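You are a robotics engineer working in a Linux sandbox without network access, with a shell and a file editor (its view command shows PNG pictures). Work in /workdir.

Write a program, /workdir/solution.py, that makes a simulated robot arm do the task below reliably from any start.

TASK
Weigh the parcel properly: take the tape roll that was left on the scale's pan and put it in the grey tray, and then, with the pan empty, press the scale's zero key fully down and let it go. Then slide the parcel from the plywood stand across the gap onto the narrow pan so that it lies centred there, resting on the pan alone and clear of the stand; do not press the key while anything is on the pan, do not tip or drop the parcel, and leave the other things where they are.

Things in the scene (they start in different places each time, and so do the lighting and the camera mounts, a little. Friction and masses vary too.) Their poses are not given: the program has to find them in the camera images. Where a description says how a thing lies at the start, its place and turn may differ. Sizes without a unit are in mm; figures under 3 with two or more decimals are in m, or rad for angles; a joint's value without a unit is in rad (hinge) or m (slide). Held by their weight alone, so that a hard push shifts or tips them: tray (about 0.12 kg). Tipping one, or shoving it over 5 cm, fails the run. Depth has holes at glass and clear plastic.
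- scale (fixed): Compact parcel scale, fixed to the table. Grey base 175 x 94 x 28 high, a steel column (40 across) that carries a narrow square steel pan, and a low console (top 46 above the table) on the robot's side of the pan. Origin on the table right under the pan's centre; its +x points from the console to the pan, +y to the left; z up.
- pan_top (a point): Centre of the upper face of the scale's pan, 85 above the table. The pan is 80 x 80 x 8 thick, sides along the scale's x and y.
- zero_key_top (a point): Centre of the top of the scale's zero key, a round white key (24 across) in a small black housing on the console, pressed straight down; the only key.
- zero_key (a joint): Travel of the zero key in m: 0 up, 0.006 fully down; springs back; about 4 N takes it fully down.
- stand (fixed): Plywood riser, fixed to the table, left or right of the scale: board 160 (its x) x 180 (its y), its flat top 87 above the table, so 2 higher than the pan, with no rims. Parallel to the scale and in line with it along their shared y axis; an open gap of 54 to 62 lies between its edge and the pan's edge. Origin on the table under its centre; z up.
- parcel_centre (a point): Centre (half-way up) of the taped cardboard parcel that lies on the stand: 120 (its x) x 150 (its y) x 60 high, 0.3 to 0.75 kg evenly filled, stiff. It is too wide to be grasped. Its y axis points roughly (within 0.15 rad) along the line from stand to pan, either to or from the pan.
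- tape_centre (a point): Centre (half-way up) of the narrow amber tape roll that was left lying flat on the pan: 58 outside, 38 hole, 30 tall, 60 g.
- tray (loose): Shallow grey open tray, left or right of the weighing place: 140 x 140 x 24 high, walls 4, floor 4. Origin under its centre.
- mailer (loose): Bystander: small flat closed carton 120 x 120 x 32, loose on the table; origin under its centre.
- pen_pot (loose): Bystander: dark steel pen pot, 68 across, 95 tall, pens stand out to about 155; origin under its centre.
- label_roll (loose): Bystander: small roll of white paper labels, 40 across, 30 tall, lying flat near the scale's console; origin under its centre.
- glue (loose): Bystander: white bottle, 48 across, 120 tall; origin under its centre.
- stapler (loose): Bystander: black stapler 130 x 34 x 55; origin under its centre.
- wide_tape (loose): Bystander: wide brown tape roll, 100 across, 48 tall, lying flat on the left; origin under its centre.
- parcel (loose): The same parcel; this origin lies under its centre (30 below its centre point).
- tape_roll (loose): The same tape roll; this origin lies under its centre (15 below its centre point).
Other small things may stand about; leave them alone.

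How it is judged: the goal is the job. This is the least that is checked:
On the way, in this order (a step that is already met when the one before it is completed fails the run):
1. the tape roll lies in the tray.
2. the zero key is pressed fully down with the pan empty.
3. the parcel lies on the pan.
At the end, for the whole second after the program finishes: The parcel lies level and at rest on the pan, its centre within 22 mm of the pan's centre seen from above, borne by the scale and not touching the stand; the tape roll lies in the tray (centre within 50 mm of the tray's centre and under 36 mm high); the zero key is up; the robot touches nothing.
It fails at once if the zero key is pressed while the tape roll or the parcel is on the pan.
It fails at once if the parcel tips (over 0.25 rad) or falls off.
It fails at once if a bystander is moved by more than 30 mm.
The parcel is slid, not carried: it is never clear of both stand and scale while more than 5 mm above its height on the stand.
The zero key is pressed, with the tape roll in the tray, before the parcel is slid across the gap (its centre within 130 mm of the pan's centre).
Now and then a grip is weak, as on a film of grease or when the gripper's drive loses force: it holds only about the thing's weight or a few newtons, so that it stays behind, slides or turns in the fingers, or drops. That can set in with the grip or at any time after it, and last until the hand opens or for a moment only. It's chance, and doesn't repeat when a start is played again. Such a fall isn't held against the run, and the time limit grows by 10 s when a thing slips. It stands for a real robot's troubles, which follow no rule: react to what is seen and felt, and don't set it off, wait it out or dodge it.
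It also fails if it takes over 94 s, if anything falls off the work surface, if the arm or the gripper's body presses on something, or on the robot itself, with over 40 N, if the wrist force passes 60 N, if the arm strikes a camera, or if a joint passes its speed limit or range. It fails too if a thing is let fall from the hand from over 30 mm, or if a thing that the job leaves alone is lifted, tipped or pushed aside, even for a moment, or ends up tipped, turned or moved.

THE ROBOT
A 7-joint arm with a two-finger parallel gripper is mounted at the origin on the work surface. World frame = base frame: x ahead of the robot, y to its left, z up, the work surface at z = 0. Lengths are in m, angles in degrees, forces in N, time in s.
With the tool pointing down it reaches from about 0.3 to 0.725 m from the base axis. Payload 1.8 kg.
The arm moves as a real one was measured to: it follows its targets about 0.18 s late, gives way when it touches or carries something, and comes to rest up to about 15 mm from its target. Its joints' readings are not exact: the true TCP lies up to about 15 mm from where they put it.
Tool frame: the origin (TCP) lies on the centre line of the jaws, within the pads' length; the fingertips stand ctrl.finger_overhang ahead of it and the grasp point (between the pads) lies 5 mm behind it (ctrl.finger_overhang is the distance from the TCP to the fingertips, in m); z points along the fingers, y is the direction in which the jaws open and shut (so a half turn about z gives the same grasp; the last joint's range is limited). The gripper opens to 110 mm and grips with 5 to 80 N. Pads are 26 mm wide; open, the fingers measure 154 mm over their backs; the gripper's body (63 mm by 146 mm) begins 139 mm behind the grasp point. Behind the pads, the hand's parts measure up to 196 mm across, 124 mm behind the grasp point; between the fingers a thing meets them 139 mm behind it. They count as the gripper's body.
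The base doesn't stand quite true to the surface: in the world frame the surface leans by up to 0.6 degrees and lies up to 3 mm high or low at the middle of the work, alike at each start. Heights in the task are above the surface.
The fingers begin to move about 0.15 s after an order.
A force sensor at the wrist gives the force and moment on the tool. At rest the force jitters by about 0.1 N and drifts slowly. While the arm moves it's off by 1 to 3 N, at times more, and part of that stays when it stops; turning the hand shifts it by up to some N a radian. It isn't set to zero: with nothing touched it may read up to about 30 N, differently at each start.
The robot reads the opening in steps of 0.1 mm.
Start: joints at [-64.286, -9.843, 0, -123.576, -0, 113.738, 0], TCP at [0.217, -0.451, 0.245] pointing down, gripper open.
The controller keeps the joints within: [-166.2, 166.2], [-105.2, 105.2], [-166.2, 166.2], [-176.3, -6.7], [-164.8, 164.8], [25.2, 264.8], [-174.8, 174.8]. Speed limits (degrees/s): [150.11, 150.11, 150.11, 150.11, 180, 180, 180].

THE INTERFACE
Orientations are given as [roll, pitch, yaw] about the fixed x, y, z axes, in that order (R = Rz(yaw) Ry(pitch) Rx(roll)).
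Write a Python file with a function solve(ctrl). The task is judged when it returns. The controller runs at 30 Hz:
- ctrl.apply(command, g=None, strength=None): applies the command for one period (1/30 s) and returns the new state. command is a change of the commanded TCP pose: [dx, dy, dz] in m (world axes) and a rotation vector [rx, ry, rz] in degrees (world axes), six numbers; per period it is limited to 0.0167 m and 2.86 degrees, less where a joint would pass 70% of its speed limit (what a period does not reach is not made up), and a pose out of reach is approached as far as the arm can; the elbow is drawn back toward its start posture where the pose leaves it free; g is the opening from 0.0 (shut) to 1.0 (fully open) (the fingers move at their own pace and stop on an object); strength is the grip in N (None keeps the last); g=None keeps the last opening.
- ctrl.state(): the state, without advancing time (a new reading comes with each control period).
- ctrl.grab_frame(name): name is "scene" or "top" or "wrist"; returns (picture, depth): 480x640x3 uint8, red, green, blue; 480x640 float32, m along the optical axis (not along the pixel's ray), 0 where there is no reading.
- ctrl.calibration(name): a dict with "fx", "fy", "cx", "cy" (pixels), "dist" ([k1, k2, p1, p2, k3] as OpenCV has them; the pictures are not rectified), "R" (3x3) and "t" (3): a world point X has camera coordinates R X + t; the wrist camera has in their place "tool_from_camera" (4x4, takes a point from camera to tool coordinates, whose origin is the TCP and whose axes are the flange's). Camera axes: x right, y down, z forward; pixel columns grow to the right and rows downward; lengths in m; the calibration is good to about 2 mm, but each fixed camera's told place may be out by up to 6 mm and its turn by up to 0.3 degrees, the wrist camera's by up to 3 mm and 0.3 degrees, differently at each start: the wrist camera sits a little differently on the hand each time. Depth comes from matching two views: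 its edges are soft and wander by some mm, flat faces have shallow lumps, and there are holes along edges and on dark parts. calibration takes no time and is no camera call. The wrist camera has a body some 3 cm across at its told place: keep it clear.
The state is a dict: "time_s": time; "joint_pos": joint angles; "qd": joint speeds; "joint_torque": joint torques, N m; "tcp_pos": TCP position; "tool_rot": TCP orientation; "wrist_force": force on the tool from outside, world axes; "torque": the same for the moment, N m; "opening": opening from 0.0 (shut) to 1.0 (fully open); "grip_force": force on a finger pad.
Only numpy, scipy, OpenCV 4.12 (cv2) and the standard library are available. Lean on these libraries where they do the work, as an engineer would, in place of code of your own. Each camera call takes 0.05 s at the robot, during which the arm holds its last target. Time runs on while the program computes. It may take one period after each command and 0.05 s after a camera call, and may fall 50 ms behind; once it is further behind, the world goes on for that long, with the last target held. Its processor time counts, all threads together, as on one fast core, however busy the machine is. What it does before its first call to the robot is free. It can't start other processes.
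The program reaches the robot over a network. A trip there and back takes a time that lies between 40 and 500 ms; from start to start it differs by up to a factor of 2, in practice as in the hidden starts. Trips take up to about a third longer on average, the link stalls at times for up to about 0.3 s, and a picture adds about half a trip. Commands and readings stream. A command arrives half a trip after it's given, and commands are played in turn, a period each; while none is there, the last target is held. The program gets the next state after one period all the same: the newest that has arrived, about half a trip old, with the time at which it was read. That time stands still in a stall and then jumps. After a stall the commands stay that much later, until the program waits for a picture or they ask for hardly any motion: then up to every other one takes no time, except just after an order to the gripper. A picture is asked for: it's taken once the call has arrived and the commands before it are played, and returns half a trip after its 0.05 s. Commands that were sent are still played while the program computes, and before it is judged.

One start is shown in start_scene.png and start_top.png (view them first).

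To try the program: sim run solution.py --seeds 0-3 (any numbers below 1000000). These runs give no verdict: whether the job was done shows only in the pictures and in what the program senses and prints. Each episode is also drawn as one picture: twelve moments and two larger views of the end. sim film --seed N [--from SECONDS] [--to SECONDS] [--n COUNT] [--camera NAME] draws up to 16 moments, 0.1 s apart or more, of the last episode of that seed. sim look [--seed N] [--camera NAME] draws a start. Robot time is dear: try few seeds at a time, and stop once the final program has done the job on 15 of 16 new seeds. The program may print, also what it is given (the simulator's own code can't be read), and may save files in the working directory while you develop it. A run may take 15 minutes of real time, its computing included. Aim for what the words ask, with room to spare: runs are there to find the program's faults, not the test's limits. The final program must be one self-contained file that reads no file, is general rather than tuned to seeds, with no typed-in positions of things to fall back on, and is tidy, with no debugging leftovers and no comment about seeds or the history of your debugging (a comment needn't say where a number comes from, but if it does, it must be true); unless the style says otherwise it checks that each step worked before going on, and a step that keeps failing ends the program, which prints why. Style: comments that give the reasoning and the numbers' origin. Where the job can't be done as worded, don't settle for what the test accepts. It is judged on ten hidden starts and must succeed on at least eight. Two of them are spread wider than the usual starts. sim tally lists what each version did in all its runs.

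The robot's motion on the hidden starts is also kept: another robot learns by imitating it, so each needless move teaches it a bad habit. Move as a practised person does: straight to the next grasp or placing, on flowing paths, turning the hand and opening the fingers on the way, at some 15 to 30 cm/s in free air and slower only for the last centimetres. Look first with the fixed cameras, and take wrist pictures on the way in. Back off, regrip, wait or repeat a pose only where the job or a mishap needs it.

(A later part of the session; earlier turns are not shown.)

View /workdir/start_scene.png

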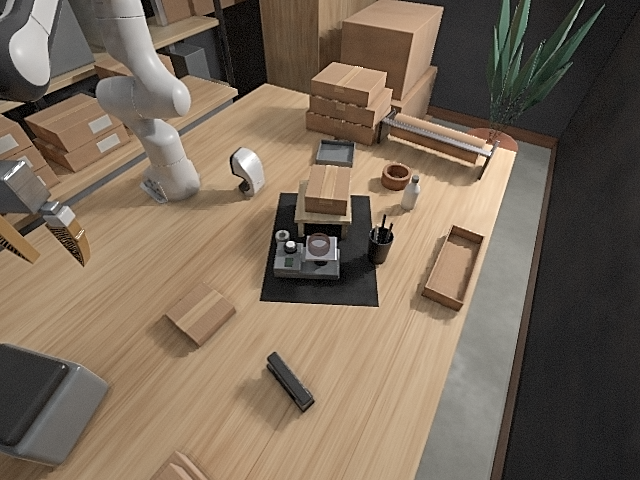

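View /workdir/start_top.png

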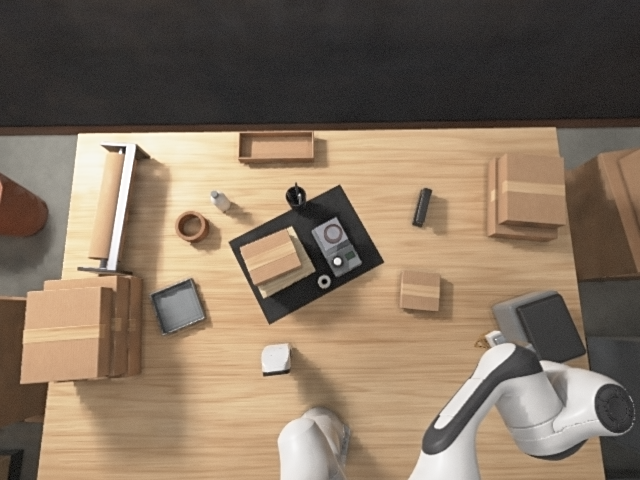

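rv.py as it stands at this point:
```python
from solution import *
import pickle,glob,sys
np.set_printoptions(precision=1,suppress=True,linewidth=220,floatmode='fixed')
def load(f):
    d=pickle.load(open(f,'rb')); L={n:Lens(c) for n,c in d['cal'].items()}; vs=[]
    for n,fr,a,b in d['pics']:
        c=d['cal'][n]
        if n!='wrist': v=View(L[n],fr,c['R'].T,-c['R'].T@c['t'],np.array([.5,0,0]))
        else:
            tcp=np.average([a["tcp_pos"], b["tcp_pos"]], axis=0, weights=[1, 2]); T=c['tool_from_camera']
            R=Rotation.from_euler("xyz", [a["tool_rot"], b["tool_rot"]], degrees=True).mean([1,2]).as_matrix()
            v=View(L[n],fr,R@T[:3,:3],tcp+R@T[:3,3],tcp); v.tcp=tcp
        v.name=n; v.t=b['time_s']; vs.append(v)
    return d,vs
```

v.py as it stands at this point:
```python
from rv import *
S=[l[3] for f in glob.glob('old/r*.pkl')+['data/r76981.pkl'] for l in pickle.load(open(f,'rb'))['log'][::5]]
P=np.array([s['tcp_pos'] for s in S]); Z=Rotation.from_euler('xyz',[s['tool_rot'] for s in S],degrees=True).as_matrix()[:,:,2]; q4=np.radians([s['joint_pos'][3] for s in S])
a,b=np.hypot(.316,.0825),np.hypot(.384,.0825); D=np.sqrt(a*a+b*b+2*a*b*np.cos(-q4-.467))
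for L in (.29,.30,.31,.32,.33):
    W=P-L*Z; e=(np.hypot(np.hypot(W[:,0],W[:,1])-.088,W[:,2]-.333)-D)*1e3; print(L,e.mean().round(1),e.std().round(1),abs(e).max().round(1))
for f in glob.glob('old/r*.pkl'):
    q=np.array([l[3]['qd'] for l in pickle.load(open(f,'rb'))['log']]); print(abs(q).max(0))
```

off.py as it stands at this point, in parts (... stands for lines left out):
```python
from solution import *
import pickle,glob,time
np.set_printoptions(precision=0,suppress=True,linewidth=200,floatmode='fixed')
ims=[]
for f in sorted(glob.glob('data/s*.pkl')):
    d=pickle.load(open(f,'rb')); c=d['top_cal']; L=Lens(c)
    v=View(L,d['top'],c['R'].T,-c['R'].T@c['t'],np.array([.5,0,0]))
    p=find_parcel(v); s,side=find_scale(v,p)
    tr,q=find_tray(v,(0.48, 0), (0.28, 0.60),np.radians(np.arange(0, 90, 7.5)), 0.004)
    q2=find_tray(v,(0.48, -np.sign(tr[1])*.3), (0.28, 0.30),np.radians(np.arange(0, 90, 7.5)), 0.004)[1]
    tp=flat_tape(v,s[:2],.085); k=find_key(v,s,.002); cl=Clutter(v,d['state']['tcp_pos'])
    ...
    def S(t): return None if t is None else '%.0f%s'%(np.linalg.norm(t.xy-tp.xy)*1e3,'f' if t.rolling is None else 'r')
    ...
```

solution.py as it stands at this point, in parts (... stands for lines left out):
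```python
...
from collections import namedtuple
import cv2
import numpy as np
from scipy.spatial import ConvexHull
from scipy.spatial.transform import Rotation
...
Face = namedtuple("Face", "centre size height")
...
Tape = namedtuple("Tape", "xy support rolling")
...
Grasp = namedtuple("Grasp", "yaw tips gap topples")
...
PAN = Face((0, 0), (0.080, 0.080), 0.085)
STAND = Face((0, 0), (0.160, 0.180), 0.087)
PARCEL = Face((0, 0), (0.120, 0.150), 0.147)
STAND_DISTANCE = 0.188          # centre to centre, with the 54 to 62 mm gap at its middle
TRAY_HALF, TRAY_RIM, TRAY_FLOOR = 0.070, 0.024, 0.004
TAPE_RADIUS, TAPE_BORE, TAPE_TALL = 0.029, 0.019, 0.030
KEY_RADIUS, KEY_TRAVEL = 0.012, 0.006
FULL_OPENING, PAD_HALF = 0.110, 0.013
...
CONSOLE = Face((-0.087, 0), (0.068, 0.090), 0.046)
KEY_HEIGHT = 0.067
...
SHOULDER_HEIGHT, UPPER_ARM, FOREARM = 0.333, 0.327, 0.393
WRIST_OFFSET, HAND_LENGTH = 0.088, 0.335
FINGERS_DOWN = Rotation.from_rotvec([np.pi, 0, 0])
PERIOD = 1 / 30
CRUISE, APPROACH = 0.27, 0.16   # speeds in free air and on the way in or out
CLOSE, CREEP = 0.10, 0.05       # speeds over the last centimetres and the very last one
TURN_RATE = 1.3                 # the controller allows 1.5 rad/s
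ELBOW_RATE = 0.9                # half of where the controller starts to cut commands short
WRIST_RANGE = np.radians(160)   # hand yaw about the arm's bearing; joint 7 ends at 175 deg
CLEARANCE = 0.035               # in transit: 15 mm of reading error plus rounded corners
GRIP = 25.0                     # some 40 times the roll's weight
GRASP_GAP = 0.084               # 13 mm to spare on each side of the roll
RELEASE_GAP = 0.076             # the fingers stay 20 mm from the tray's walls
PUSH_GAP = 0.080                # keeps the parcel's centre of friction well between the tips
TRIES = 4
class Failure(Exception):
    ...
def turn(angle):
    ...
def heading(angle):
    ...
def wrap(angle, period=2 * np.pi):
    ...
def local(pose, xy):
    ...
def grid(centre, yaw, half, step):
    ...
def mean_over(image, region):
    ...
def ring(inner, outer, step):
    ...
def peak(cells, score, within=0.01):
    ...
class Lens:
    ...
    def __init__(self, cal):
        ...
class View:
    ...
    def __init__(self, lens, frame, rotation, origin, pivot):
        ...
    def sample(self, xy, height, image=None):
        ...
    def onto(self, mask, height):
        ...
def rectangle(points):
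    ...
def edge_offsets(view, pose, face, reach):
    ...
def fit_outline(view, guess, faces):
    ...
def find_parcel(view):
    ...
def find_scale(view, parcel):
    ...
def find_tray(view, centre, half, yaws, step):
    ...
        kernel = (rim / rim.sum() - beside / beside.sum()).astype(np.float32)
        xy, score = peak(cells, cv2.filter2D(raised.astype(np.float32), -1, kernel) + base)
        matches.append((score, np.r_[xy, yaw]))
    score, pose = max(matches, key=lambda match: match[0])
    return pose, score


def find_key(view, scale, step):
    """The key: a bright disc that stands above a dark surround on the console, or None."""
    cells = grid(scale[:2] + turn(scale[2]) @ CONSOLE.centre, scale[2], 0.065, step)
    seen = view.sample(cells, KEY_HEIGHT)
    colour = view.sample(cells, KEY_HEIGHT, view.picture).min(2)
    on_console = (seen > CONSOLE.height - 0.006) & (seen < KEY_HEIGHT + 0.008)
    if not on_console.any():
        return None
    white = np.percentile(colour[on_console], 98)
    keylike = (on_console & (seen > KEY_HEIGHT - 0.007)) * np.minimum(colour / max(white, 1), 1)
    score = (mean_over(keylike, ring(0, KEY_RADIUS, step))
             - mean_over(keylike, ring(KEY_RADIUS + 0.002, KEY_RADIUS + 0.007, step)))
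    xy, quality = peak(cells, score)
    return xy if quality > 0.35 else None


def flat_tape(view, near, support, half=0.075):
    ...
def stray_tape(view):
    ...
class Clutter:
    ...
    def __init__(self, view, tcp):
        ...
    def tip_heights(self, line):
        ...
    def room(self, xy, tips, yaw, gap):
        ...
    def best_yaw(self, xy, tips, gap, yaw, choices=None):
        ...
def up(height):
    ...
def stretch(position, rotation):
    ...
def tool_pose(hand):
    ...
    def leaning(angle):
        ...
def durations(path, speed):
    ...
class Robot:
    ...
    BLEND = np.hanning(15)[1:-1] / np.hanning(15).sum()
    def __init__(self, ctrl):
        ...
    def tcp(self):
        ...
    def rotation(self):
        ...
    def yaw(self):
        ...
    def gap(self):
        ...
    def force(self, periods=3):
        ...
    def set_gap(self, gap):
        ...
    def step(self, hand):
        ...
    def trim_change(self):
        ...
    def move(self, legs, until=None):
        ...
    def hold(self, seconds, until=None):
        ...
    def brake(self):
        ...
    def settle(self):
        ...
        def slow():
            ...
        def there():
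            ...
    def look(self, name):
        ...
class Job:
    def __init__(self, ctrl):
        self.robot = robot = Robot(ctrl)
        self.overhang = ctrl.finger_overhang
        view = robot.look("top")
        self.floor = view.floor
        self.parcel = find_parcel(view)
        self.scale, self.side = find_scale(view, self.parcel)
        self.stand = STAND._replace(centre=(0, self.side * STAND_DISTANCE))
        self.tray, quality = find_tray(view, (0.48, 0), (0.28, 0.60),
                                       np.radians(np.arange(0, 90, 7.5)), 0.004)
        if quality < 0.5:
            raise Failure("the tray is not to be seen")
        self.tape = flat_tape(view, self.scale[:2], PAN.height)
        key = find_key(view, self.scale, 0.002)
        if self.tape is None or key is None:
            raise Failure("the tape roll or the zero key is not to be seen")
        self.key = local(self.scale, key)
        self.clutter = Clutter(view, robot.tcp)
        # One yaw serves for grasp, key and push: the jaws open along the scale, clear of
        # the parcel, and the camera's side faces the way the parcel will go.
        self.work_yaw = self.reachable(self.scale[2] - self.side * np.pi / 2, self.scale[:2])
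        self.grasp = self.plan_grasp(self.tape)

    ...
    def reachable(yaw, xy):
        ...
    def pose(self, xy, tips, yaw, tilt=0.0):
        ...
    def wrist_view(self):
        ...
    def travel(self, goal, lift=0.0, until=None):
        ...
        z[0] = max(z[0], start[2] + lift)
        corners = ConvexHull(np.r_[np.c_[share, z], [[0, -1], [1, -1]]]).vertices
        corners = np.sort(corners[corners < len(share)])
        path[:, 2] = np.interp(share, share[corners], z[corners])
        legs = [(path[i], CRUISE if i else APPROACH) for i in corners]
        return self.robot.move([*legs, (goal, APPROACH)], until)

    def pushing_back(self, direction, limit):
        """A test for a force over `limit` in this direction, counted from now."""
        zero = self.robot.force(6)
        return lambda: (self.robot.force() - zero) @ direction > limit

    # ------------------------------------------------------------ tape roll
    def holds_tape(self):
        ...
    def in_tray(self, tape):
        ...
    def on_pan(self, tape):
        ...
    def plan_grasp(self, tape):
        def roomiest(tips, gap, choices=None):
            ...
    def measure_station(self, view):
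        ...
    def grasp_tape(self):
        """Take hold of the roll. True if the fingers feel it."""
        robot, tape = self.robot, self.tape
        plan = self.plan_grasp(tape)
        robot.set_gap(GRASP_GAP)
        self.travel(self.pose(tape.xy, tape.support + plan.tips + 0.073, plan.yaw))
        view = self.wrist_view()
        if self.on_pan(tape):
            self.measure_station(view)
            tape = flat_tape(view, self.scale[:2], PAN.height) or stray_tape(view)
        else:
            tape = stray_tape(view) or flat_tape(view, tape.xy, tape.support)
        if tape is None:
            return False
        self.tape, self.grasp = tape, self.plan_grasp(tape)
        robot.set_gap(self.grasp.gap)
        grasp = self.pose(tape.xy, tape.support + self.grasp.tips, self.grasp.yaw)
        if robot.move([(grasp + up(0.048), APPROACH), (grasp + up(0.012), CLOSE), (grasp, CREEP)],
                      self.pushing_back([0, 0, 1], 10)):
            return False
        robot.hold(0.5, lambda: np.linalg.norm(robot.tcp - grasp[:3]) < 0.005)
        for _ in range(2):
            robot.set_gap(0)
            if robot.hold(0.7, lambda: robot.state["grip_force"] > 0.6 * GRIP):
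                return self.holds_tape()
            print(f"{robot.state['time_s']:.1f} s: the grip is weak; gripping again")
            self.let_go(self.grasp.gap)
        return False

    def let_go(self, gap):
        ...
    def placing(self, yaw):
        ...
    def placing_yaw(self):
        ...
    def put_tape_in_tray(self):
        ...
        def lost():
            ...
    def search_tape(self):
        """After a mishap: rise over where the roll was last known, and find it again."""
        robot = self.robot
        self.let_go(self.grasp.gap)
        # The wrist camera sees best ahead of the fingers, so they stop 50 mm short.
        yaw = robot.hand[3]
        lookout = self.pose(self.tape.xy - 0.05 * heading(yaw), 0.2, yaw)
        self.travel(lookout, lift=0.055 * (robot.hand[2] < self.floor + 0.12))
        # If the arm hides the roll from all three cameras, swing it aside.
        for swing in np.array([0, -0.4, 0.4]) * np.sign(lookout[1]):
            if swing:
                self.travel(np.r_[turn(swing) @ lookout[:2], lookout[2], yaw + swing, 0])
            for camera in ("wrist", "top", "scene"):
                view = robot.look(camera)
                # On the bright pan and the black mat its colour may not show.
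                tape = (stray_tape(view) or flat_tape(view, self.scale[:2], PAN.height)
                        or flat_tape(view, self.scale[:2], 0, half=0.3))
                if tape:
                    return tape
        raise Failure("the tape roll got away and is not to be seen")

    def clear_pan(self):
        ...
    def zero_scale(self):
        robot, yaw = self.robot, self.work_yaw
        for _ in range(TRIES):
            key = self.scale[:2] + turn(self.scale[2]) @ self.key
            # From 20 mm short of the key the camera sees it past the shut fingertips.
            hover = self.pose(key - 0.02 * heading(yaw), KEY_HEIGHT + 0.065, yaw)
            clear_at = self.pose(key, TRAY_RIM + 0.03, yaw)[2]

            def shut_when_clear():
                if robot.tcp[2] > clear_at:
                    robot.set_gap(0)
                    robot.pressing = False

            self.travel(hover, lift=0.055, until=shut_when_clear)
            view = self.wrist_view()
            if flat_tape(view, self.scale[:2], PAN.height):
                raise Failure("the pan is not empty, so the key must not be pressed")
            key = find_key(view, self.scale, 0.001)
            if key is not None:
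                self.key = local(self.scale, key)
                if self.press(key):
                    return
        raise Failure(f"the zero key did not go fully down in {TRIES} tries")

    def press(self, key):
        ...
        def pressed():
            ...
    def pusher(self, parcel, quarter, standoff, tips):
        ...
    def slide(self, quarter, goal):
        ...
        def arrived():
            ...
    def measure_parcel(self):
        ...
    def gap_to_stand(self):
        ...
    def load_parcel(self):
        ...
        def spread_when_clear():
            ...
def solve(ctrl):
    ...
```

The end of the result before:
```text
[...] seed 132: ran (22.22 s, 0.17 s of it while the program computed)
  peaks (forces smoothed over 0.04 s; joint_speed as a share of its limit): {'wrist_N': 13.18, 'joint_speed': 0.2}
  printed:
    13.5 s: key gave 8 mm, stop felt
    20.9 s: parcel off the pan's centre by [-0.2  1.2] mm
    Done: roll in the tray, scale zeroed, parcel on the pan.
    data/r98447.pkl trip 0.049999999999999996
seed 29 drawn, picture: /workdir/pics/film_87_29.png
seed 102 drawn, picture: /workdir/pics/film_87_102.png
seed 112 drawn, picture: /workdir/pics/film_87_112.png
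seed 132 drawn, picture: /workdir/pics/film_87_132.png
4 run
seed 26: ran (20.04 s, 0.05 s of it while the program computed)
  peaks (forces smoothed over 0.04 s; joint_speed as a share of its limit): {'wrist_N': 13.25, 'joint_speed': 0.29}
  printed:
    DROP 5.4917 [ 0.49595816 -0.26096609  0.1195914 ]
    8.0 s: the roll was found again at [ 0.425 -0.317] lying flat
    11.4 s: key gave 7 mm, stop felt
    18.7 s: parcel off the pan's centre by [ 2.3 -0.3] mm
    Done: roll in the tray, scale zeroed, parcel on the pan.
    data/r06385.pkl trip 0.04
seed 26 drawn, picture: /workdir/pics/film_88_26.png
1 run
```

```bash
cd /workdir; cat > an4.py <<'E'
from rv import *
rows=[]
for f in sys.argv[1:]:
    d,vs=load(f); cl=Clutter(vs[0],d['log'][0][3]['tcp_pos']); S=[l[3] for l in d['log']]
    t=np.array([s['time_s'] for s in S]); P=np.array([s['tcp_pos'] for s in S]); R=Rotation.from_euler('xyz',[s['tool_rot'] for s in S],degrees=True); G=np.array([s['opening']*.11 for s in S])
    w=[v for v in vs if v.name=='wrist']; fl=w[0].floor
    tips=np.stack([P+R.apply(np.c_[np.full(len(G),x),sg*G/2,np.full(len(G),.014)]) for x in(-.013,.013) for sg in(-1,1)],1)-[0,0,fl]
    s=find_scale(vs[0],find_parcel(vs[0]))[0]; off=fit_outline(w[0],s,[PAN,CONSOLE])[0][:2]-s[:2]
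    pts=cl.points+np.r_[off,0]
    def gap(i):
        dd=np.linalg.norm(tips[i][:,None,:2]-pts[:,:2],axis=2); dz=np.maximum(tips[i][:,None,2]-pts[:,2],0); return np.hypot(dd,dz).min()
    V=np.r_[0,np.linalg.norm(np.diff(P,axis=0),axis=1)/np.maximum(np.diff(t),1e-3)]
    fast=[i for i in range(0,len(S),2) if np.linalg.norm(P[min(i+1,len(S)-1),:2]-P[i-1,:2])>.005 and t[i]<w[-2].t and i>0]
    g=[gap(i) for i in fast]; k=fast[int(np.argmin(g))]
    push=[i for i in range(len(S)) if w[-2].t<t[i]<w[-1].t and S[i]['grip_force']>.3]
    z=(tips[push][:,:,2]+fl-w[-2].floor-.087)*1e3
    print(f,'min transit clearance %.0f at %.1f'%(min(g)*1e3,t[k]),'push lowest %.1f highest %.1f'%(z.min(),z.max()),'q4 %.0f q7 %.0f'%(max(s['joint_pos'][3] for s in S),max(abs(s['joint_pos'][6]) for s in S)),'trim',np.abs([l[1] for l in d['log']]).max(0)*1e3,'still %.1f'%((V<.02).sum()/30))
    im=np.full((200,1400,3),255,np.uint8)
    for y in (.1,.2,.3): cv2.line(im,(0,int(195-y*550)),(1400,int(195-y*550)),(200,200,200))
    cv2.polylines(im,[np.c_[t*60,195-V*550].astype(np.int32)],False,(200,0,0)); cv2.polylines(im,[np.c_[t*60,195-P[:,2]*550].astype(np.int32)],False,(0,0,200)); rows.append(im)
cv2.imwrite('m.png',np.vstack(rows[:5]))
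E
python3 an4.py data/r*.pkl old/r*.pkl; sed -i 's/\[14,22,30,38,46,26\]\[.*%6\]/24/' hook.py; cat solution.py rec_tail.py hook.py > drop.py; sim run drop.py --seeds 25,26,29
```

View /workdir/m.png

```text
data/r06385.pkl min transit clearance 21 at 4.9 push lowest 8.5 highest 17.4 q4 -92 q7 120 trim [8.3 6.8 3.2] still 3.8
data/r28614.pkl min transit clearance 32 at 15.9 push lowest 8.5 highest 17.2 q4 -61 q7 136 trim [8.2 4.6 3.9] still 3.7
data/r35082.pkl min transit clearance 22 at 5.2 push lowest 8.5 highest 17.0 q4 -61 q7 144 trim [10.1  5.5  2.5] still 3.5
data/r77368.pkl min transit clearance 20 at 5.7 push lowest 9.0 highest 19.4 q4 -61 q7 130 trim [8.7 7.7 7.3] still 3.4
data/r98447.pkl min transit clearance 30 at 6.6 push lowest 8.4 highest 16.0 q4 -106 q7 95 trim [8.6 8.0 3.1] still 3.4
old/r02272.pkl min transit clearance 28 at 5.4 push lowest 7.9 highest 16.0 q4 -99 q7 131 trim [8.9 6.3 4.8] still 3.8
old/r10227.pkl min transit clearance 26 at 6.1 push lowest 8.0 highest 15.6 q4 -93 q7 95 trim [8.9 8.1 4.1] still 3.9
old/r20330.pkl min transit clearance 33 at 17.2 push lowest 8.5 highest 16.1 q4 -106 q7 108 trim [6.4 4.0 2.4] still 3.7
old/r24901.pkl min transit clearance 21 at 5.9 push lowest 8.3 highest 16.1 q4 -108 q7 119 trim [8.6 5.7 4.0] still 3.8
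old/r30313.pkl min transit clearance 26 at 5.8 push lowest 9.1 highest 16.0 q4 -90 q7 104 trim [7.8 7.6 2.0] still 3.4
old/r42084.pkl min transit clearance 1 at 21.4 push lowest 9.6 highest 15.7 q4 -99 q7 136 trim [8.5 7.0 4.0] still 4.8
old/r42954.pkl min transit clearance 23 at 5.6 push lowest 9.4 highest 16.3 q4 -110 q7 108 trim [7.1 5.9 3.0] still 3.9
old/r73251.pkl min transit clearance 35 at 16.7 push lowest 7.4 highest 17.6 q4 -75 q7 118 trim [12.9  5.4  4.2] still 3.2
old/r74591.pkl min transit clearance 26 at 9.9 push lowest 9.2 highest 17.6 q4 -81 q7 137 trim [8.1 7.3 3.2] still 3.9
old/r75232.pkl min transit clearance 27 at 7.0 push lowest 8.7 highest 16.0 q4 -77 q7 105 trim [8.2 5.4 6.1] still 5.0
old/r76485.pkl min transit clearance 16 at 5.9 push lowest 8.9 highest 17.3 q4 -82 q7 126 trim [8.8 6.1 4.1] still 4.3
old/r76951.pkl min transit clearance 32 at 5.6 push lowest 8.4 highest 17.3 q4 -74 q7 135 trim [7.4 4.0 5.2] still 3.9
old/r84568.pkl min transit clearance 21 at 5.5 push lowest 6.3 highest 16.8 q4 -110 q7 116 trim [14.0  6.0  7.5] still 5.6
old/r86812.pkl min transit clearance 29 at 18.0 push lowest 9.2 highest 18.1 q4 -50 q7 139 trim [10.9  5.4  7.2] still 5.2
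seed 25: ran (27.31 s, 0.29 s of it while the program computed)
  peaks (forces smoothed over 0.04 s; joint_speed as a share of its limit): {'wrist_N': 11.86, 'joint_speed': 0.41}
  printed:
    DROP 5.7667 [0.61712192 0.14888108 0.1421296 ]
    8.9 s: the roll was found again at [0.538 0.359] lying flat
    18.8 s: key gave 7 mm, stop felt
    26.0 s: parcel off the pan's centre by [6.9 1. ] mm
    Done: roll in the tray, scale zeroed, parcel on the pan.
    data/r63217.pkl trip 0.04
seed 26: ran (26.58 s, 0.28 s of it while the program computed)
  peaks (forces smoothed over 0.04 s; joint_speed as a share of its limit): {'wrist_N': 14.7, 'joint_speed': 0.28}
  printed:
    DROP 5.1333 [ 0.58815051 -0.15884979  0.14398302]
    8.1 s: the roll was found again at [ 0.503 -0.204] lying flat
    18.0 s: key gave 9 mm, stop felt
    25.3 s: parcel off the pan's centre by [ 3.7 -3.6] mm
    Done: roll in the tray, scale zeroed, parcel on the pan.
    data/r07499.pkl trip 0.05553333333333346
seed 29: ran (28.79 s, 0.26 s of it while the program computed)
  peaks (forces smoothed over 0.04 s; joint_speed as a share of its limit): {'wrist_N': 12.26, 'joint_speed': 0.36}
  printed:
    DROP 5.9833 [0.60098559 0.20750364 0.13831836]
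    9.4 s: the roll was found again at [0.621 0.288] lying flat
    19.9 s: key gave 8 mm, stop felt
    27.5 s: parcel off the pan's centre by [2.1 0.1] mm
    Done: roll in the tray, scale zeroed, parcel on the pan.
    data/r70905.pkl trip 0.04
seed 25 drawn, picture: /workdir/pics/film_91_25.png
seed 26 drawn, picture: /workdir/pics/film_91_26.png
seed 29 drawn, picture: /workdir/pics/film_91_29.png
3 run
```

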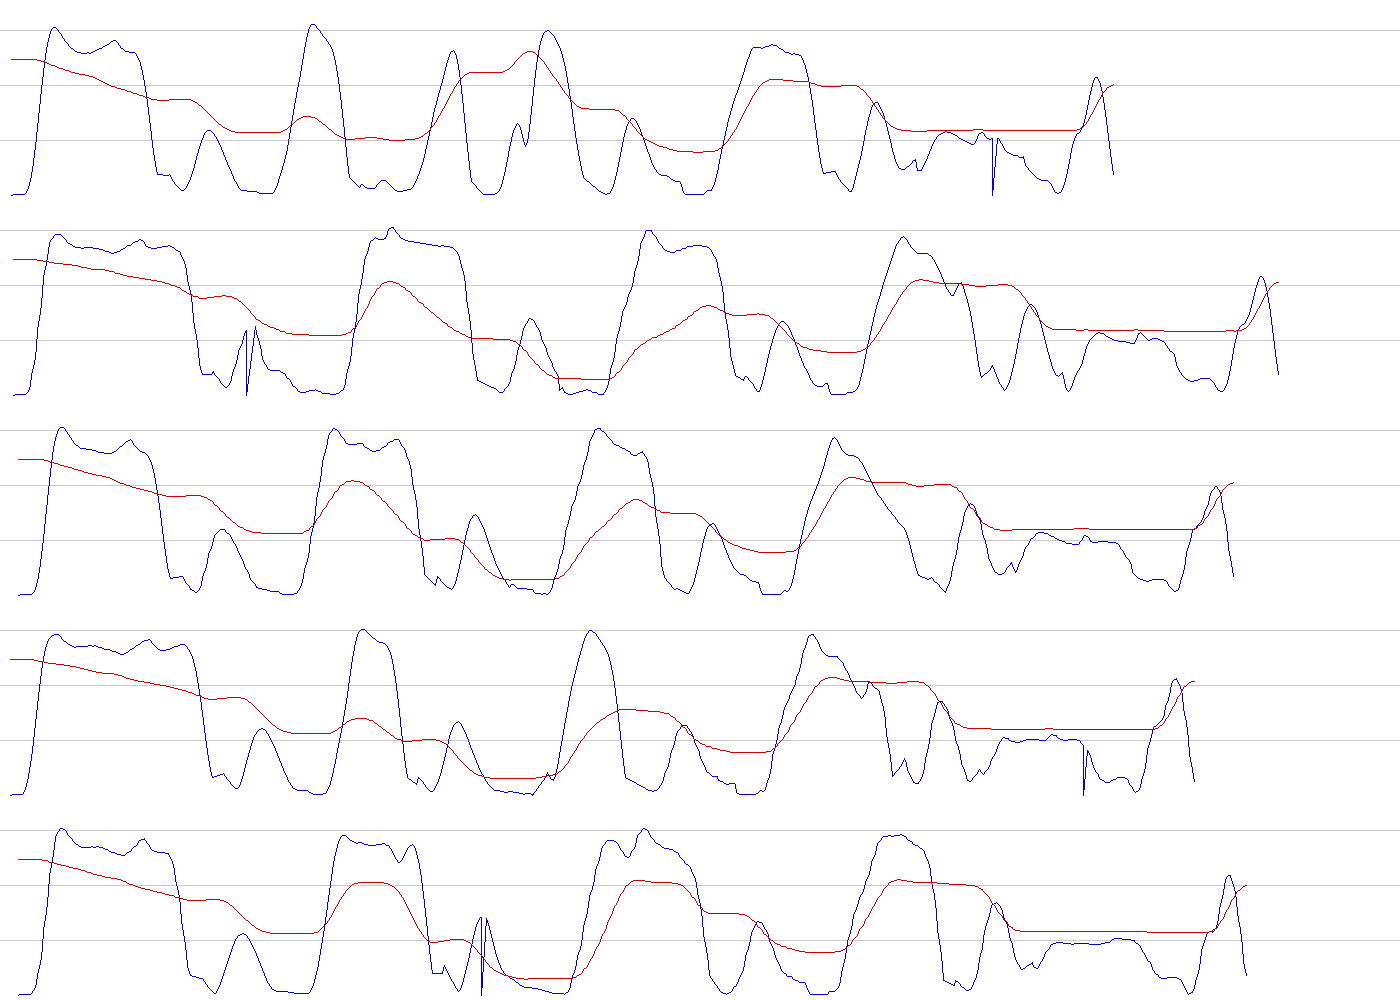

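```bash
cd /workdir; cat ed.py - > e1.py <<'E'
rep('''        self.tray, quality = find_tray(view, (0.48, 0), (0.28, 0.60),
                                       np.radians(np.arange(0, 90, 7.5)), 0.004)
        if quality < 0.5:
            raise Failure("the tray is not to be seen")
''','''        # The waiting arm can hide the tray from above.
        self.tray = search_tray(view)
        if self.tray is None:
            self.tray = search_tray(robot.look("scene"))
        if self.tray is None:
            raise Failure("the tray is not to be seen")
''')
rep('''def find_key''','''def search_tray(view):
    """The tray anywhere within reach, or None. It scores about 0.9, other things 0.35."""
    pose, score = find_tray(view, (0.48, 0), (0.28, 0.60), np.radians(np.arange(0, 90, 7.5)), 0.004)
    return pose if score > 0.5 else None


def find_key''')
rep("lift=0.055 * (robot.hand[2] < self.floor + 0.12))","lift=self.way_out())")
rep("self.travel(hover, lift=0.055, until","self.travel(hover, lift=self.way_out(), until")
rep('''    def pushing_back''','''    def way_out(self):
        """The straight rise that takes low fingers clear of the roll and the tray's walls."""
        return 0.055 if self.robot.hand[2] < self.floor + 0.12 else 0.0

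    def pushing_back''')
rep("grasp[:3]) < 0.005","grasp[:3]) < 0.007")
open('solution.py','w').write(s)
E
python3 e1.py; cat > v.py <<'E'
from rv import *
o=[]
for f in sorted(glob.glob('data/s*.pkl')):
    d=pickle.load(open(f,'rb')); r=[]
    for n in ('top','scene'):
        c=d[n+'_cal']; r.append(search_tray(View(Lens(c),d[n],c['R'].T,-c['R'].T@c['t'],np.array([.5,0,0]))))
    o.append(None if r[1] is None else int(np.linalg.norm((r[0]-r[1])[:2])*1e3))
print(o)
E
python3 v.py; awk 'length>100{print FILENAME": "FNR}' solution.py; sed -n '1,75p;345,900p' solution.py
```

```text
[4, 8, 8, 14, 8, 4, 0, 8, 8, 7, 4, 12, 8, 7, 12, 5, 10, 4, 12, 6, 12, 4, 5, 10, 0, 10, 12, 0, 11, 4, 4, 0, None, 12, 16, 6, 8, 8, 8, 8, 5, 8, 11, 10, 10, 14, 4, 2]
"""Weigh the parcel: tape roll into the tray, zero the scale, slide the parcel onto the pan.

The top camera gives the layout. The joints misplace the TCP by up to 15 mm, so each
target is measured again with the wrist camera on the way in: that picture carries the
same error as the arm does there, and the two cancel.

Units are m, rad, N and s. A pose on the table is (x, y, yaw). A hand pose is
(x, y, z, yaw, tilt): the TCP, the heading of the tool's x axis (the camera's side), and
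how far the fingers lean from straight down toward that heading.
"""
from collections import namedtuple

import cv2
import numpy as np
from scipy.spatial import ConvexHull
from scipy.spatial.transform import Rotation

# A level rectangular face: its centre in the owner's frame, its sides, its height.
Face = namedtuple("Face", "centre size height")
# The roll's centre from above, the height of what it rests on, and the direction in
# which it would roll (None when it lies flat).
Tape = namedtuple("Tape", "xy support rolling")
# A way to hold the roll: the hand's yaw, the height of the tips above the roll's
# support, the gap to come in with, and whether the hand can lean to lay the roll flat.
Grasp = namedtuple("Grasp", "yaw tips gap topples")

# Sizes from the task's description.
PAN = Face((0, 0), (0.080, 0.080), 0.085)
STAND = Face((0, 0), (0.160, 0.180), 0.087)
PARCEL = Face((0, 0), (0.120, 0.150), 0.147)
STAND_DISTANCE = 0.188          # centre to centre, with the 54 to 62 mm gap at its middle
TRAY_HALF, TRAY_RIM, TRAY_FLOOR = 0.070, 0.024, 0.004
TAPE_RADIUS, TAPE_BORE, TAPE_TALL = 0.029, 0.019, 0.030
KEY_RADIUS, KEY_TRAVEL = 0.012, 0.006
FULL_OPENING, PAD_HALF = 0.110, 0.013
# The scale's shape as measured in wrist pictures.
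CONSOLE = Face((-0.087, 0), (0.068, 0.090), 0.046)
KEY_HEIGHT = 0.067

# The arm is built like a Franka FR3; the hand's length is fitted to its joint readings.
SHOULDER_HEIGHT, UPPER_ARM, FOREARM = 0.333, 0.327, 0.393
WRIST_OFFSET, HAND_LENGTH = 0.088, 0.335
FINGERS_DOWN = Rotation.from_rotvec([np.pi, 0, 0])

PERIOD = 1 / 30
CRUISE, APPROACH = 0.27, 0.16   # speeds in free air and on the way in or out
CLOSE, CREEP = 0.10, 0.05       # speeds over the last centimetres and the very last one
TURN_RATE = 1.3                 # the controller allows 1.5 rad/s
ELBOW_RATE = 0.9                # half of where the controller starts to cut commands short
WRIST_RANGE = np.radians(160)   # hand yaw about the arm's bearing; joint 7 ends at 175 deg
CLEARANCE = 0.035               # in transit: 15 mm of reading error plus rounded corners
GRIP = 25.0                     # some 40 times the roll's weight
GRASP_GAP = 0.084               # 13 mm to spare on each side of the roll
RELEASE_GAP = 0.076             # the fingers stay 20 mm from the tray's walls
PUSH_GAP = 0.080                # keeps the parcel's centre of friction well between the tips
TRIES = 4


class Failure(Exception):
    """A step that cannot be completed; the message says why."""


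def turn(angle):
    c, s = np.cos(angle), np.sin(angle)
    return np.array([[c, -s], [s, c]])


def heading(angle):
    return np.array([np.cos(angle), np.sin(angle)])


def wrap(angle, period=2 * np.pi):
    return (angle + period / 2) % period - period / 2


            continue
        box, short, long = rectangle(view.onto(blob, support + TAPE_TALL / 2))
        # From any side the roll shows at least 1500 square mm; edge holes fall far short.
        area = blob.sum() * np.median(view.depth[around]) ** 2 / view.lens.focal.prod()
        if not (0.024 < short < 0.085 and 0.048 < long < 0.110 and area > 0.0011
                and box[0] > 0.1 and np.hypot(*box[:2]) < 0.9):
            continue
        flat = flat_tape(view, box[:2], support)
        if flat:
            return flat
        box = rectangle(view.onto(blob, support + TAPE_RADIUS))[0]
        return Tape(box[:2], support, box[2] + np.pi / 2)
    return None


class Clutter:
    """The tops of everything on the table, for keeping the hand clear."""

    def __init__(self, view, tcp):
        p = view.xyz[view.height > 0.012]
        p = p[(np.hypot(p[:, 0], p[:, 1]) > 0.17) & (np.hypot(p[:, 0], p[:, 1]) < 0.95)]
        # Drop the arm itself: what is as high as the hand, on the way from base to hand.
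        along = np.clip(p[:, :2] @ tcp[:2] / (tcp[:2] @ tcp[:2]), 0, 1)
        by_arm = np.linalg.norm(p[:, :2] - np.outer(along, tcp[:2]), axis=1) < 0.25
        p = p[~(by_arm & (p[:, 2] > tcp[2] - 0.06))]
        p = p[np.argsort(-p[:, 2])]
        cell = np.round(p[:, :2] / 0.008).astype(int) @ [1000, 1]
        self.points = p[np.unique(cell, return_index=True)[1]]

    def tip_heights(self, line):
        """How high the fingertips must be at each xy, however the hand is turned.

        The hand counts as a cone: 60 mm in radius at the tips, 115 mm from 110 mm up.
        """
        low, high = line.min(0) - 0.13, line.max(0) + 0.13
        p = self.points[((self.points[:, :2] > low) & (self.points[:, :2] < high)).all(1)]
        distance = np.hypot(line[:, :1] - p[:, 0], line[:, 1:] - p[:, 1])
        underside = np.interp(distance, [0.060, 0.115, 0.130], [0, 0.11, 0.5])
        return np.max(p[:, 2] - underside, axis=1, initial=0) + CLEARANCE

    def room(self, xy, tips, yaw, gap):
        """Sideways room, up to 30 mm, round the hand pointing down with its tips there."""
        p = self.points[np.linalg.norm(self.points[:, :2] - xy, axis=1) < 0.16]
        x, y = local(np.r_[xy, yaw], p[:, :2]).T
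        rise = p[:, 2] - tips
        # Wedge-shaped fingers, their slides and the body, and the camera: the middle and
        # half-length along x, the half-width along y, and the height at which each begins.
        parts = [(0, PAD_HALF, gap / 2 + 0.004 + np.clip(rise / 3, 0, 0.04), 0.008),
                 (0, 0.035, 0.098, 0.11), (0.066, 0.020, 0.040, 0.18)]
        return min(np.min(np.maximum(abs(x - middle) - length, abs(y) - width)[rise > start],
                          initial=0.03) for middle, length, width, start in parts)

    def best_yaw(self, xy, tips, gap, yaw, choices=None):
        """The yaw in the wrist's range that gives room with the least turn from `yaw`."""
        if choices is None:
            choices = yaw + np.radians(np.arange(-180, 181, 10))
        choices = [c for c in choices if abs(c - np.arctan2(xy[1], xy[0])) < WRIST_RANGE - 0.2]
        return max(choices, key=lambda c: self.room(xy, tips, c, gap) - 0.005 * abs(c - yaw))


# ---------------------------------------------------------------- moving

def up(height):
    return np.array([0, 0, height, 0, 0])


def stretch(position, rotation):
    """Distance from shoulder to wrist with the TCP at these poses."""
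    wrist = position - HAND_LENGTH * rotation.apply([0, 0, 1])
    return np.hypot(np.hypot(wrist[..., 0], wrist[..., 1]) - WRIST_OFFSET,
                    wrist[..., 2] - SHOULDER_HEIGHT)


def tool_pose(hand):
    """TCP position and rotation for a hand pose, or for each row of several.

    Near full stretch the arm sags and cannot follow, so over the last 40 mm of reach the
    hand leans outward about its heading, which draws the wrist in. It rises by as much as
    the outer fingertip dips.
    """
    x, y, z, yaw, tilt = hand.T

    def leaning(angle):
        return Rotation.from_euler("ZXY", np.transpose([yaw, angle, -tilt])) * FINGERS_DOWN

    excess = stretch(hand[..., :3], leaning(0 * yaw)) - (UPPER_ARM + FOREARM - 0.040)
    lean = np.clip(1.3 * excess / HAND_LENGTH, 0, 0.3) * np.sin(np.arctan2(y, x) - yaw)
    return np.transpose([x, y, z + abs(lean) * PUSH_GAP / 2]), leaning(lean)


def durations(path, speed):
    """Time for each piece of a path: at this speed, or slower where a joint would race."""
    cosine = ((stretch(*tool_pose(path)) ** 2 - UPPER_ARM ** 2 - FOREARM ** 2)
              / (2 * UPPER_ARM * FOREARM))
    elbow = np.arccos(np.clip(cosine, -1, 1))
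    wrist = path[:, 3] - np.arctan2(path[:, 1], path[:, 0])
    turns = abs(np.diff([path[:, 3], path[:, 4], wrist])).max(0)
    return np.max([np.linalg.norm(np.diff(path[:, :3], axis=0), axis=1) / speed,
                   turns / TURN_RATE, abs(np.diff(elbow)) / ELBOW_RATE], axis=0)


class Robot:
    """Smooth paths with the arm's resting error trimmed out, and the cameras."""

    # Paths are averaged over 0.43 s, which rounds their corners and eases starts and stops.
    BLEND = np.hanning(15)[1:-1] / np.hanning(15).sum()

    def __init__(self, ctrl):
        self.ctrl = ctrl
        self.lenses = {name: Lens(ctrl.calibration(name)) for name in ("top", "scene", "wrist")}
        self.state = ctrl.state()
        self.hand = np.r_[self.tcp, self.yaw, 0]
        self.sent = tool_pose(self.hand)    # the controller's target: it only takes changes
        self.trim = np.zeros(3)
        self.steer = np.zeros(3)            # an offset from the path for the trim to aim at
        self.velocity = np.zeros(3)
        self.history = [(self.state["time_s"], *self.tcp)]
        self.forces = [np.array(self.state["wrist_force"])]
        self.trip = np.inf
        self.opening = None
        self.pressing = False

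    @property
    def tcp(self):
        return np.array(self.state["tcp_pos"])

    @property
    def rotation(self):
        return Rotation.from_euler("xyz", self.state["tool_rot"], degrees=True)

    @property
    def yaw(self):
        """The heading at right angles to the line of the jaws."""
        jaws = self.rotation.apply([0, 1, 0])
        return np.arctan2(jaws[0], -jaws[1])

    @property
    def gap(self):
        return self.state["opening"] * FULL_OPENING

    def force(self, periods=3):
        return np.mean(self.forces[-periods:], axis=0)

    def set_gap(self, gap):
        """The order goes out with the next command, so the fingers move on the way."""
        self.opening = gap / FULL_OPENING

    def step(self, hand):
        """Send one period's command, within the controller's 16.7 mm and 0.05 rad."""
        position, rotation = tool_pose(hand)
        self.trim = np.clip(self.trim + self.trim_change(), -0.025, 0.025)
        shift = position + self.trim - self.sent[0]
        spin = (rotation * self.sent[1].inv()).as_rotvec()
        shift /= max(1, np.linalg.norm(shift) / 0.012)
        spin /= max(1, np.linalg.norm(spin) / 0.048)
        self.hand = np.array(hand)
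        self.sent = self.sent[0] + shift, Rotation.from_rotvec(spin) * self.sent[1]
        before = self.state
        self.state = self.ctrl.apply(np.r_[shift, np.degrees(spin)], self.opening, GRIP)
        self.history = self.history[-60:] + [(before["time_s"], *position)]
        self.forces = self.forces[-10:] + [np.array(self.state["wrist_force"])]
        elapsed = self.state["time_s"] - before["time_s"]
        self.velocity = (self.tcp - before["tcp_pos"]) / elapsed if elapsed > 0 else None

    def trim_change(self):
        """Integral action on the error that the arm's known lateness does not explain.

        Along the way of motion that error can't be told from a late link, so only the part
        across it counts, and little of that at speed. Gain times delay is 0.6, which keeps
        the loop well damped. In a stall (no velocity) there is nothing new to go by, and an
        arm that presses on something fixed would only wind the trim up.
        """
        if self.velocity is None or self.pressing:
            return np.zeros(3)
        delay = 0.19 + self.trip
        times, *track = np.transpose(self.history)
        expected = np.array([np.interp(self.state["time_s"] - delay, times, x) for x in track])
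        error = expected + self.steer - self.tcp
        flow = (self.history[-1][1:] - expected) / delay
        way = max(flow, self.velocity, key=np.linalg.norm)
        speed = np.linalg.norm(way)
        if speed > 0.012:
            error -= way * (error @ way) / speed ** 2
        return error * 0.6 / delay * PERIOD / (1 + (speed / 0.12) ** 4)

    def move(self, legs, until=None):
        """Flow through (hand pose, speed) legs. True if `until` cut the move short."""
        path, times = [self.hand], [0.0]
        for hand, speed in legs:
            leg = np.linspace(path[-1], hand, 30)
            times += list(times[-1] + np.cumsum(durations(leg, speed)))
            path += list(leg[1:])
        ticks = np.arange(0, times[-1] + PERIOD, PERIOD)
        path = np.transpose([np.interp(ticks, times, column) for column in np.transpose(path)])
        width = len(self.BLEND)
        path = np.pad(path, ((width - 2, width - 2), (0, 0)), "edge")
        for i in range(len(path) - width + 1):
            self.step(self.BLEND @ path[i:i + width])
            if until and until():
                return True
        return False

    def hold(self, seconds, until=None):
        """Keep the target for this long plus a trip of the link, or until the test holds."""
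        for _ in range(round((seconds + self.trip) / PERIOD)):
            if until and until():
                return True
            self.step(self.hand)
        return False

    def brake(self):
        """Ease to a stop from a move that was cut short."""
        stride = np.subtract(self.history[-1], self.history[-2])[1:]
        for share in np.linspace(1, 0, 8)[1:-1]:
            self.step(self.hand + np.r_[stride * share, 0, 0])

    def settle(self):
        """Let the lagging arm come near its target and slow enough for a wrist picture,
        whose moment is known to some 30 ms: about 1 mm at 4 cm/s."""
        position, rotation = tool_pose(self.hand)

        def slow():
            return self.velocity is not None and np.linalg.norm(self.velocity) < 0.04

        def there():
            return (slow() and np.linalg.norm(self.tcp - position) < 0.025
                    and (self.rotation * rotation.inv()).magnitude() < 0.08)

        if not self.hold(1.0, there) and slow():
            # The controller has cut commands short and does not make them up: count its
            # target anew from where the arm has stopped.
            self.sent, self.trim = (self.tcp, self.rotation), np.zeros(3)
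            if not self.hold(1.5, there):
                raise Failure("the arm cannot reach a pose that the job needs")

    def look(self, name):
        lens = self.lenses[name]
        if name == "wrist":
            self.settle()
        before = self.ctrl.state()
        frame = self.ctrl.grab_frame(name)
        self.state = after = self.ctrl.state()
        # The call takes 0.05 s and one and a half trips; the quickest one had no stall.
        self.trip = min(self.trip, np.clip((after["time_s"] - before["time_s"] - 0.05) / 1.5,
                                           0.04, 0.5))
        self.history.append((after["time_s"], *self.history[-1][1:]))
        if name != "wrist":
            rotation = np.transpose(lens.cal["R"])
< truncated lines 325-331 >
... @ mount[:3, :3], tcp + tool @ mount[:3, 3], tcp)


# ---------------------------------------------------------------- the job

class Job:
    def __init__(self, ctrl):
        self.robot = robot = Robot(ctrl)
        self.overhang = ctrl.finger_overhang
        view = robot.look("top")
        self.floor = view.floor
        self.parcel = find_parcel(view)
        self.scale, self.side = find_scale(view, self.parcel)
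        self.stand = STAND._replace(centre=(0, self.side * STAND_DISTANCE))
        # The waiting arm can hide the tray from above.
        self.tray = search_tray(view)
        if self.tray is None:
            self.tray = search_tray(robot.look("scene"))
        if self.tray is None:
            raise Failure("the tray is not to be seen")
        self.tape = flat_tape(view, self.scale[:2], PAN.height)
        key = find_key(view, self.scale, 0.002)
        if self.tape is None or key is None:
            raise Failure("the tape roll or the zero key is not to be seen")
        self.key = local(self.scale, key)
        self.clutter = Clutter(view, robot.tcp)
        # One yaw serves for grasp, key and push: the jaws open along the scale, clear of
        # the parcel, and the camera's side faces the way the parcel will go.
        self.work_yaw = self.reachable(self.scale[2] - self.side * np.pi / 2, self.scale[:2])
        self.grasp = self.plan_grasp(self.tape)

    @staticmethod
    def reachable(yaw, xy):
        """This yaw, or the same line of jaws half a turn round if joint 7 needs that."""
        bearing = np.arctan2(xy[1], xy[0])
        off = wrap(yaw - bearing)
        return bearing + (off if abs(off) < WRIST_RANGE else wrap(off + np.pi))

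    def pose(self, xy, tips, yaw, tilt=0.0):
        """The hand pose that has the fingertips at this height above the table."""
        return np.r_[xy, self.floor + tips + self.overhang, yaw, tilt]

    def wrist_view(self):
        view = self.robot.look("wrist")
        self.floor = view.floor
        return view

    def travel(self, goal, lift=0.0, until=None):
        """Go to a pose: straight as seen from above, and over whatever lies between like a
        taut string, after rising by at least `lift`. True if `until` cut it short."""
        start = self.robot.hand
        share = np.linspace(0, 1, 40)
        path = start + np.outer(share, goal - start)
        needed = self.clutter.tip_heights(path[:, :2]) + self.floor + self.overhang
        z = np.maximum(path[:, 2], needed)
        z[0] = max(z[0], start[2] + lift)
        corners = ConvexHull(np.r_[np.c_[share, z], [[0, -1], [1, -1]]]).vertices
        corners = np.sort(corners[corners < len(share)])
        path[:, 2] = np.interp(share, share[corners], z[corners])
        legs = [(path[i], CRUISE if i else APPROACH) for i in corners]
        return self.robot.move([*legs, (goal, APPROACH)], until)

    def way_out(self):
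        """The straight rise that takes low fingers clear of the roll and the tray's walls."""
        return 0.055 if self.robot.hand[2] < self.floor + 0.12 else 0.0

    def pushing_back(self, direction, limit):
        """A test for a force over `limit` in this direction, counted from now."""
        zero = self.robot.force(6)
        return lambda: (self.robot.force() - zero) @ direction > limit

    # ------------------------------------------------------------ tape roll

    def holds_tape(self):
        """The jaws stand apart by more than half the roll's least size, 30 mm."""
        return self.robot.gap > TAPE_TALL / 2

    def in_tray(self, tape):
        # On the tray's floor the roll's centre is at most 37 mm off the middle each way.
        return (abs(local(self.tray, tape.xy)).max() < 0.040
                and tape.support < TRAY_FLOOR + 0.008)

    def on_pan(self, tape):
        return (np.linalg.norm(tape.xy - self.scale[:2]) < 0.04 and tape.rolling is None
                and abs(tape.support - PAN.height) < 0.01)

    def plan_grasp(self, tape):
        def roomiest(tips, gap, choices=None):
            return self.clutter.best_yaw(tape.xy, tape.support + tips, gap,
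                                         self.robot.hand[3], choices)

        # Flat: the tips go to 7 mm above the support, so that 23 mm of pad bear.
        if tape.rolling is None:
            yaw = self.work_yaw if self.on_pan(tape) else roomiest(0.007, GRASP_GAP)
            return Grasp(yaw, 0.007, GRASP_GAP, False)
        # On its rim: across its diameter, with the tips 10 mm below its axis.
        tips = TAPE_RADIUS - 0.010
        yaw = roomiest(tips, GRASP_GAP, tape.rolling + np.pi * np.arange(-2.5, 3))
        if self.clutter.room(tape.xy, tape.support + tips, yaw, GRASP_GAP) > 0.008:
            return Grasp(yaw, tips, GRASP_GAP, True)
        # Hemmed in: by its faces, high up. It can be laid flat from the tray afterwards.
        tips, gap = 2 * TAPE_RADIUS - 0.020, TAPE_TALL + 0.024
        return Grasp(roomiest(tips, gap, tape.rolling + np.pi * np.arange(-3, 4)), tips, gap, False)

    def measure_station(self, view):
        """Refine the scale's pose from right above it, and the width of the gap."""
        scale, seen = fit_outline(view, self.scale, [PAN, CONSOLE])
        if seen < 12:
            return
        stand = fit_outline(view, scale, [self.stand])[0]
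        distance = self.side * (self.stand.centre[1] + local(scale, stand[:2])[1])
        distance = np.clip(distance, STAND_DISTANCE - 0.004, STAND_DISTANCE + 0.004)
        self.stand = STAND._replace(centre=(0, self.side * distance))
        self.parcel[:2] += scale[:2] - self.scale[:2]
        self.scale = scale

    def grasp_tape(self):
        """Take hold of the roll. True if the fingers feel it."""
        robot, tape = self.robot, self.tape
        plan = self.plan_grasp(tape)
        robot.set_gap(GRASP_GAP)
        self.travel(self.pose(tape.xy, tape.support + plan.tips + 0.073, plan.yaw))
        view = self.wrist_view()
        if self.on_pan(tape):
            self.measure_station(view)
            tape = flat_tape(view, self.scale[:2], PAN.height) or stray_tape(view)
        else:
            tape = stray_tape(view) or flat_tape(view, tape.xy, tape.support)
        if tape is None:
            return False
        self.tape, self.grasp = tape, self.plan_grasp(tape)
        robot.set_gap(self.grasp.gap)
        grasp = self.pose(tape.xy, tape.support + self.grasp.tips, self.grasp.yaw)
        if robot.move([(grasp + up(0.048), APPROACH), (grasp + up(0.012), CLOSE), (grasp, CREEP)],
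                      self.pushing_back([0, 0, 1], 10)):
            return False
        robot.hold(0.5, lambda: np.linalg.norm(robot.tcp - grasp[:3]) < 0.007)
        for _ in range(2):
            robot.set_gap(0)
            if robot.hold(0.7, lambda: robot.state["grip_force"] > 0.6 * GRIP):
                return self.holds_tape()
            print(f"{robot.state['time_s']:.1f} s: the grip is weak; gripping again")
            self.let_go(self.grasp.gap)
        return False

    def let_go(self, gap):
        self.robot.set_gap(gap)
        self.robot.hold(0.6, lambda: self.robot.gap > gap - 0.008)

    def placing(self, yaw):
        """The hand pose that has the held roll on the middle of the tray's floor."""
        if not self.grasp.topples:
            return self.pose(self.tray[:2], TRAY_FLOOR + self.grasp.tips, yaw)
        # A roll taken off its rim is set down leaning 0.65 rad, past the 0.48 rad at which
        # it topples, so that it ends up flat. Its centre is 4 mm beyond the TCP, and is
        # then 32 mm above its lowest point.
        xy = self.tray[:2] + 0.005 * heading(yaw)
        return np.r_[xy, self.floor + TRAY_FLOOR + 0.032 + 0.004, yaw, 0.65]

    def placing_yaw(self):
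        xy, yaw = self.tray[:2], self.robot.hand[3]
        if not self.grasp.topples:
            return self.clutter.best_yaw(xy, TRAY_RIM + 0.005, RELEASE_GAP, yaw)
        # The leaning hand needs low ground behind it. It leans across the arm, because
        # along the arm it would stretch the wrist straight, where the joints race.
        choices = np.arctan2(xy[1], xy[0]) + np.radians([-120, -100, -80, 80, 100, 120])
        behind = self.clutter.tip_heights(xy - 0.13 * heading(choices).T)
        return choices[np.argmin(behind + 0.01 * abs(choices - yaw))]

    def put_tape_in_tray(self):
        """Carry the roll over and set it down. True if it is then seen flat in the tray."""
        robot = self.robot

        def lost():
            if robot.state["grip_force"] > 0.2:
                self.tape = self.tape._replace(xy=robot.tcp[:2])        # last felt here
            return not self.holds_tape()

        yaw = self.placing_yaw()
        if self.travel(self.placing(yaw) + up(0.074), lift=0.03, until=lost):
            robot.brake()
            return False
        tray, quality = find_tray(self.wrist_view(), self.tray[:2], (0.035, 0.035),
                                  self.tray[2] + np.radians([-4, 0, 4]), 0.002)
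        if quality > 0.35:
            self.tray = tray
        # A roll that has slid in the fingers touches down early; the force tells.
        down, touched = self.placing(yaw), self.pushing_back([0, 0, 1], 5)
        robot.move([(down + up(0.04), APPROACH), (down + up(0.015), CLOSE), (down, CREEP)],
                   lambda: touched() or lost())
        robot.hold(0.3, lambda: touched() or lost() or robot.tcp[2] < down[2] + 0.004)
        if lost():
            return False
        self.let_go(RELEASE_GAP)
        if self.grasp.topples:
            robot.hold(0.3)
        tape = flat_tape(robot.look("wrist"), self.tray[:2], TRAY_FLOOR)
        return tape is not None and self.in_tray(tape)

    def search_tape(self):
        """After a mishap: rise over where the roll was last known, and find it again."""
        robot = self.robot
        self.let_go(self.grasp.gap)
        # The wrist camera sees best ahead of the fingers, so they stop 50 mm short.
        yaw = robot.hand[3]
        lookout = self.pose(self.tape.xy - 0.05 * heading(yaw), 0.2, yaw)
        self.travel(lookout, lift=self.way_out())
        # If the arm hides the roll from all three cameras, swing it aside.
        for swing in np.array([0, -0.4, 0.4]) * np.sign(lookout[1]):
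            if swing:
                self.travel(np.r_[turn(swing) @ lookout[:2], lookout[2], yaw + swing, 0])
            for camera in ("wrist", "top", "scene"):
                view = robot.look(camera)
                # On the bright pan and the black mat its colour may not show.
                tape = (stray_tape(view) or flat_tape(view, self.scale[:2], PAN.height)
                        or flat_tape(view, self.scale[:2], 0, half=0.3))
                if tape:
                    return tape
        raise Failure("the tape roll got away and is not to be seen")

    def clear_pan(self):
        for _ in range(TRIES):
            if self.grasp_tape() and self.put_tape_in_tray():
                return
            self.tape = tape = self.search_tape()
            print(f"{self.robot.state['time_s']:.1f} s: the roll was found again at",
                  tape.xy.round(3), "lying flat" if tape.rolling is None else "not lying flat")
            # A roll that stands in the tray gets one try at laying it flat.
            if self.in_tray(tape) and (tape.rolling is None or self.grasp.topples):
                return
            if not 0.28 < np.hypot(*tape.xy) < 0.78:
                raise Failure("the tape roll has landed out of reach")
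        raise Failure(f"the tape roll is not in the tray after {TRIES} tries")

    # ------------------------------------------------------------ zero key

    def zero_scale(self):
        robot, yaw = self.robot, self.work_yaw
        for _ in range(TRIES):
            key = self.scale[:2] + turn(self.scale[2]) @ self.key
            # From 20 mm short of the key the camera sees it past the shut fingertips.
            hover = self.pose(key - 0.02 * heading(yaw), KEY_HEIGHT + 0.065, yaw)
            clear_at = self.pose(key, TRAY_RIM + 0.03, yaw)[2]

            def shut_when_clear():
                if robot.tcp[2] > clear_at:
                    robot.set_gap(0)
                    robot.pressing = False

            self.travel(hover, lift=self.way_out(), until=shut_when_clear)
            view = self.wrist_view()
            if flat_tape(view, self.scale[:2], PAN.height):
                raise Failure("the pan is not empty, so the key must not be pressed")
            key = find_key(view, self.scale, 0.001)
            if key is not None:
                self.key = local(self.scale, key)
                if self.press(key):
                    return
        raise Failure(f"the zero key did not go fully down in {TRIES} tries")

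    def press(self, key):
        """Press until the key's stop is felt. True if the key gave way before that."""
        robot = self.robot
        top = self.pose(key, KEY_HEIGHT, self.work_yaw)
        # The key is home at 4 N, and the sensor may be 3 N off in motion.
        at_stop = self.pushing_back([0, 0, 1], 7.5)
        last_free = robot.tcp[2]

        def pressed():
            nonlocal last_free
            # The pads feel the first touch long before the wrist does.
            robot.pressing = robot.state["grip_force"] > 0.3 and robot.tcp[2] < top[2] + 0.01
            if not robot.pressing:
                last_free = robot.tcp[2]
            return at_stop()

        # The arm gives about 2 mm per N, so the target must go well past the key's stop.
        felt = robot.move([(top + up(0.035), APPROACH), (top + up(0.012), CLOSE),
                           (top - up(0.040), 0.045)], pressed)
        travel = last_free - robot.tcp[2]
        print(f"{robot.state['time_s']:.1f} s: key gave {travel * 1000:.0f} mm,",
              "stop felt" if felt else "no stop felt")
        return felt and travel > KEY_TRAVEL - 0.002

    # ------------------------------------------------------------ parcel

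    def pusher(self, parcel, quarter, standoff, tips):
        """The hand pose with its fingertips `standoff` behind one side of the parcel.

        `quarter` counts quarter turns from the parcel's x to the way of the push. The
        fingers lean 0.2 rad into the push so that only their tips touch; the parcel was
        measured to ride 12 mm ahead of the TCP then.
        """
        way = parcel[2] + quarter * np.pi / 2
        xy = parcel[:2] - (PARCEL.size[quarter % 2] / 2 + 0.012 + standoff) * heading(way)
        # Start and goal of a push must agree on which way round the hand is.
        square = self.scale[2] + quarter * np.pi / 2
        yaw = self.reachable(square, self.parcel[:2] - 0.11 * heading(square))
        return self.pose(xy, tips, yaw + wrap(way - square), 0.2 * np.sign(np.cos(yaw - square)))

    def slide(self, quarter, goal):
        """Push the parcel to the goal pose with both fingertips, which also steer it.
```

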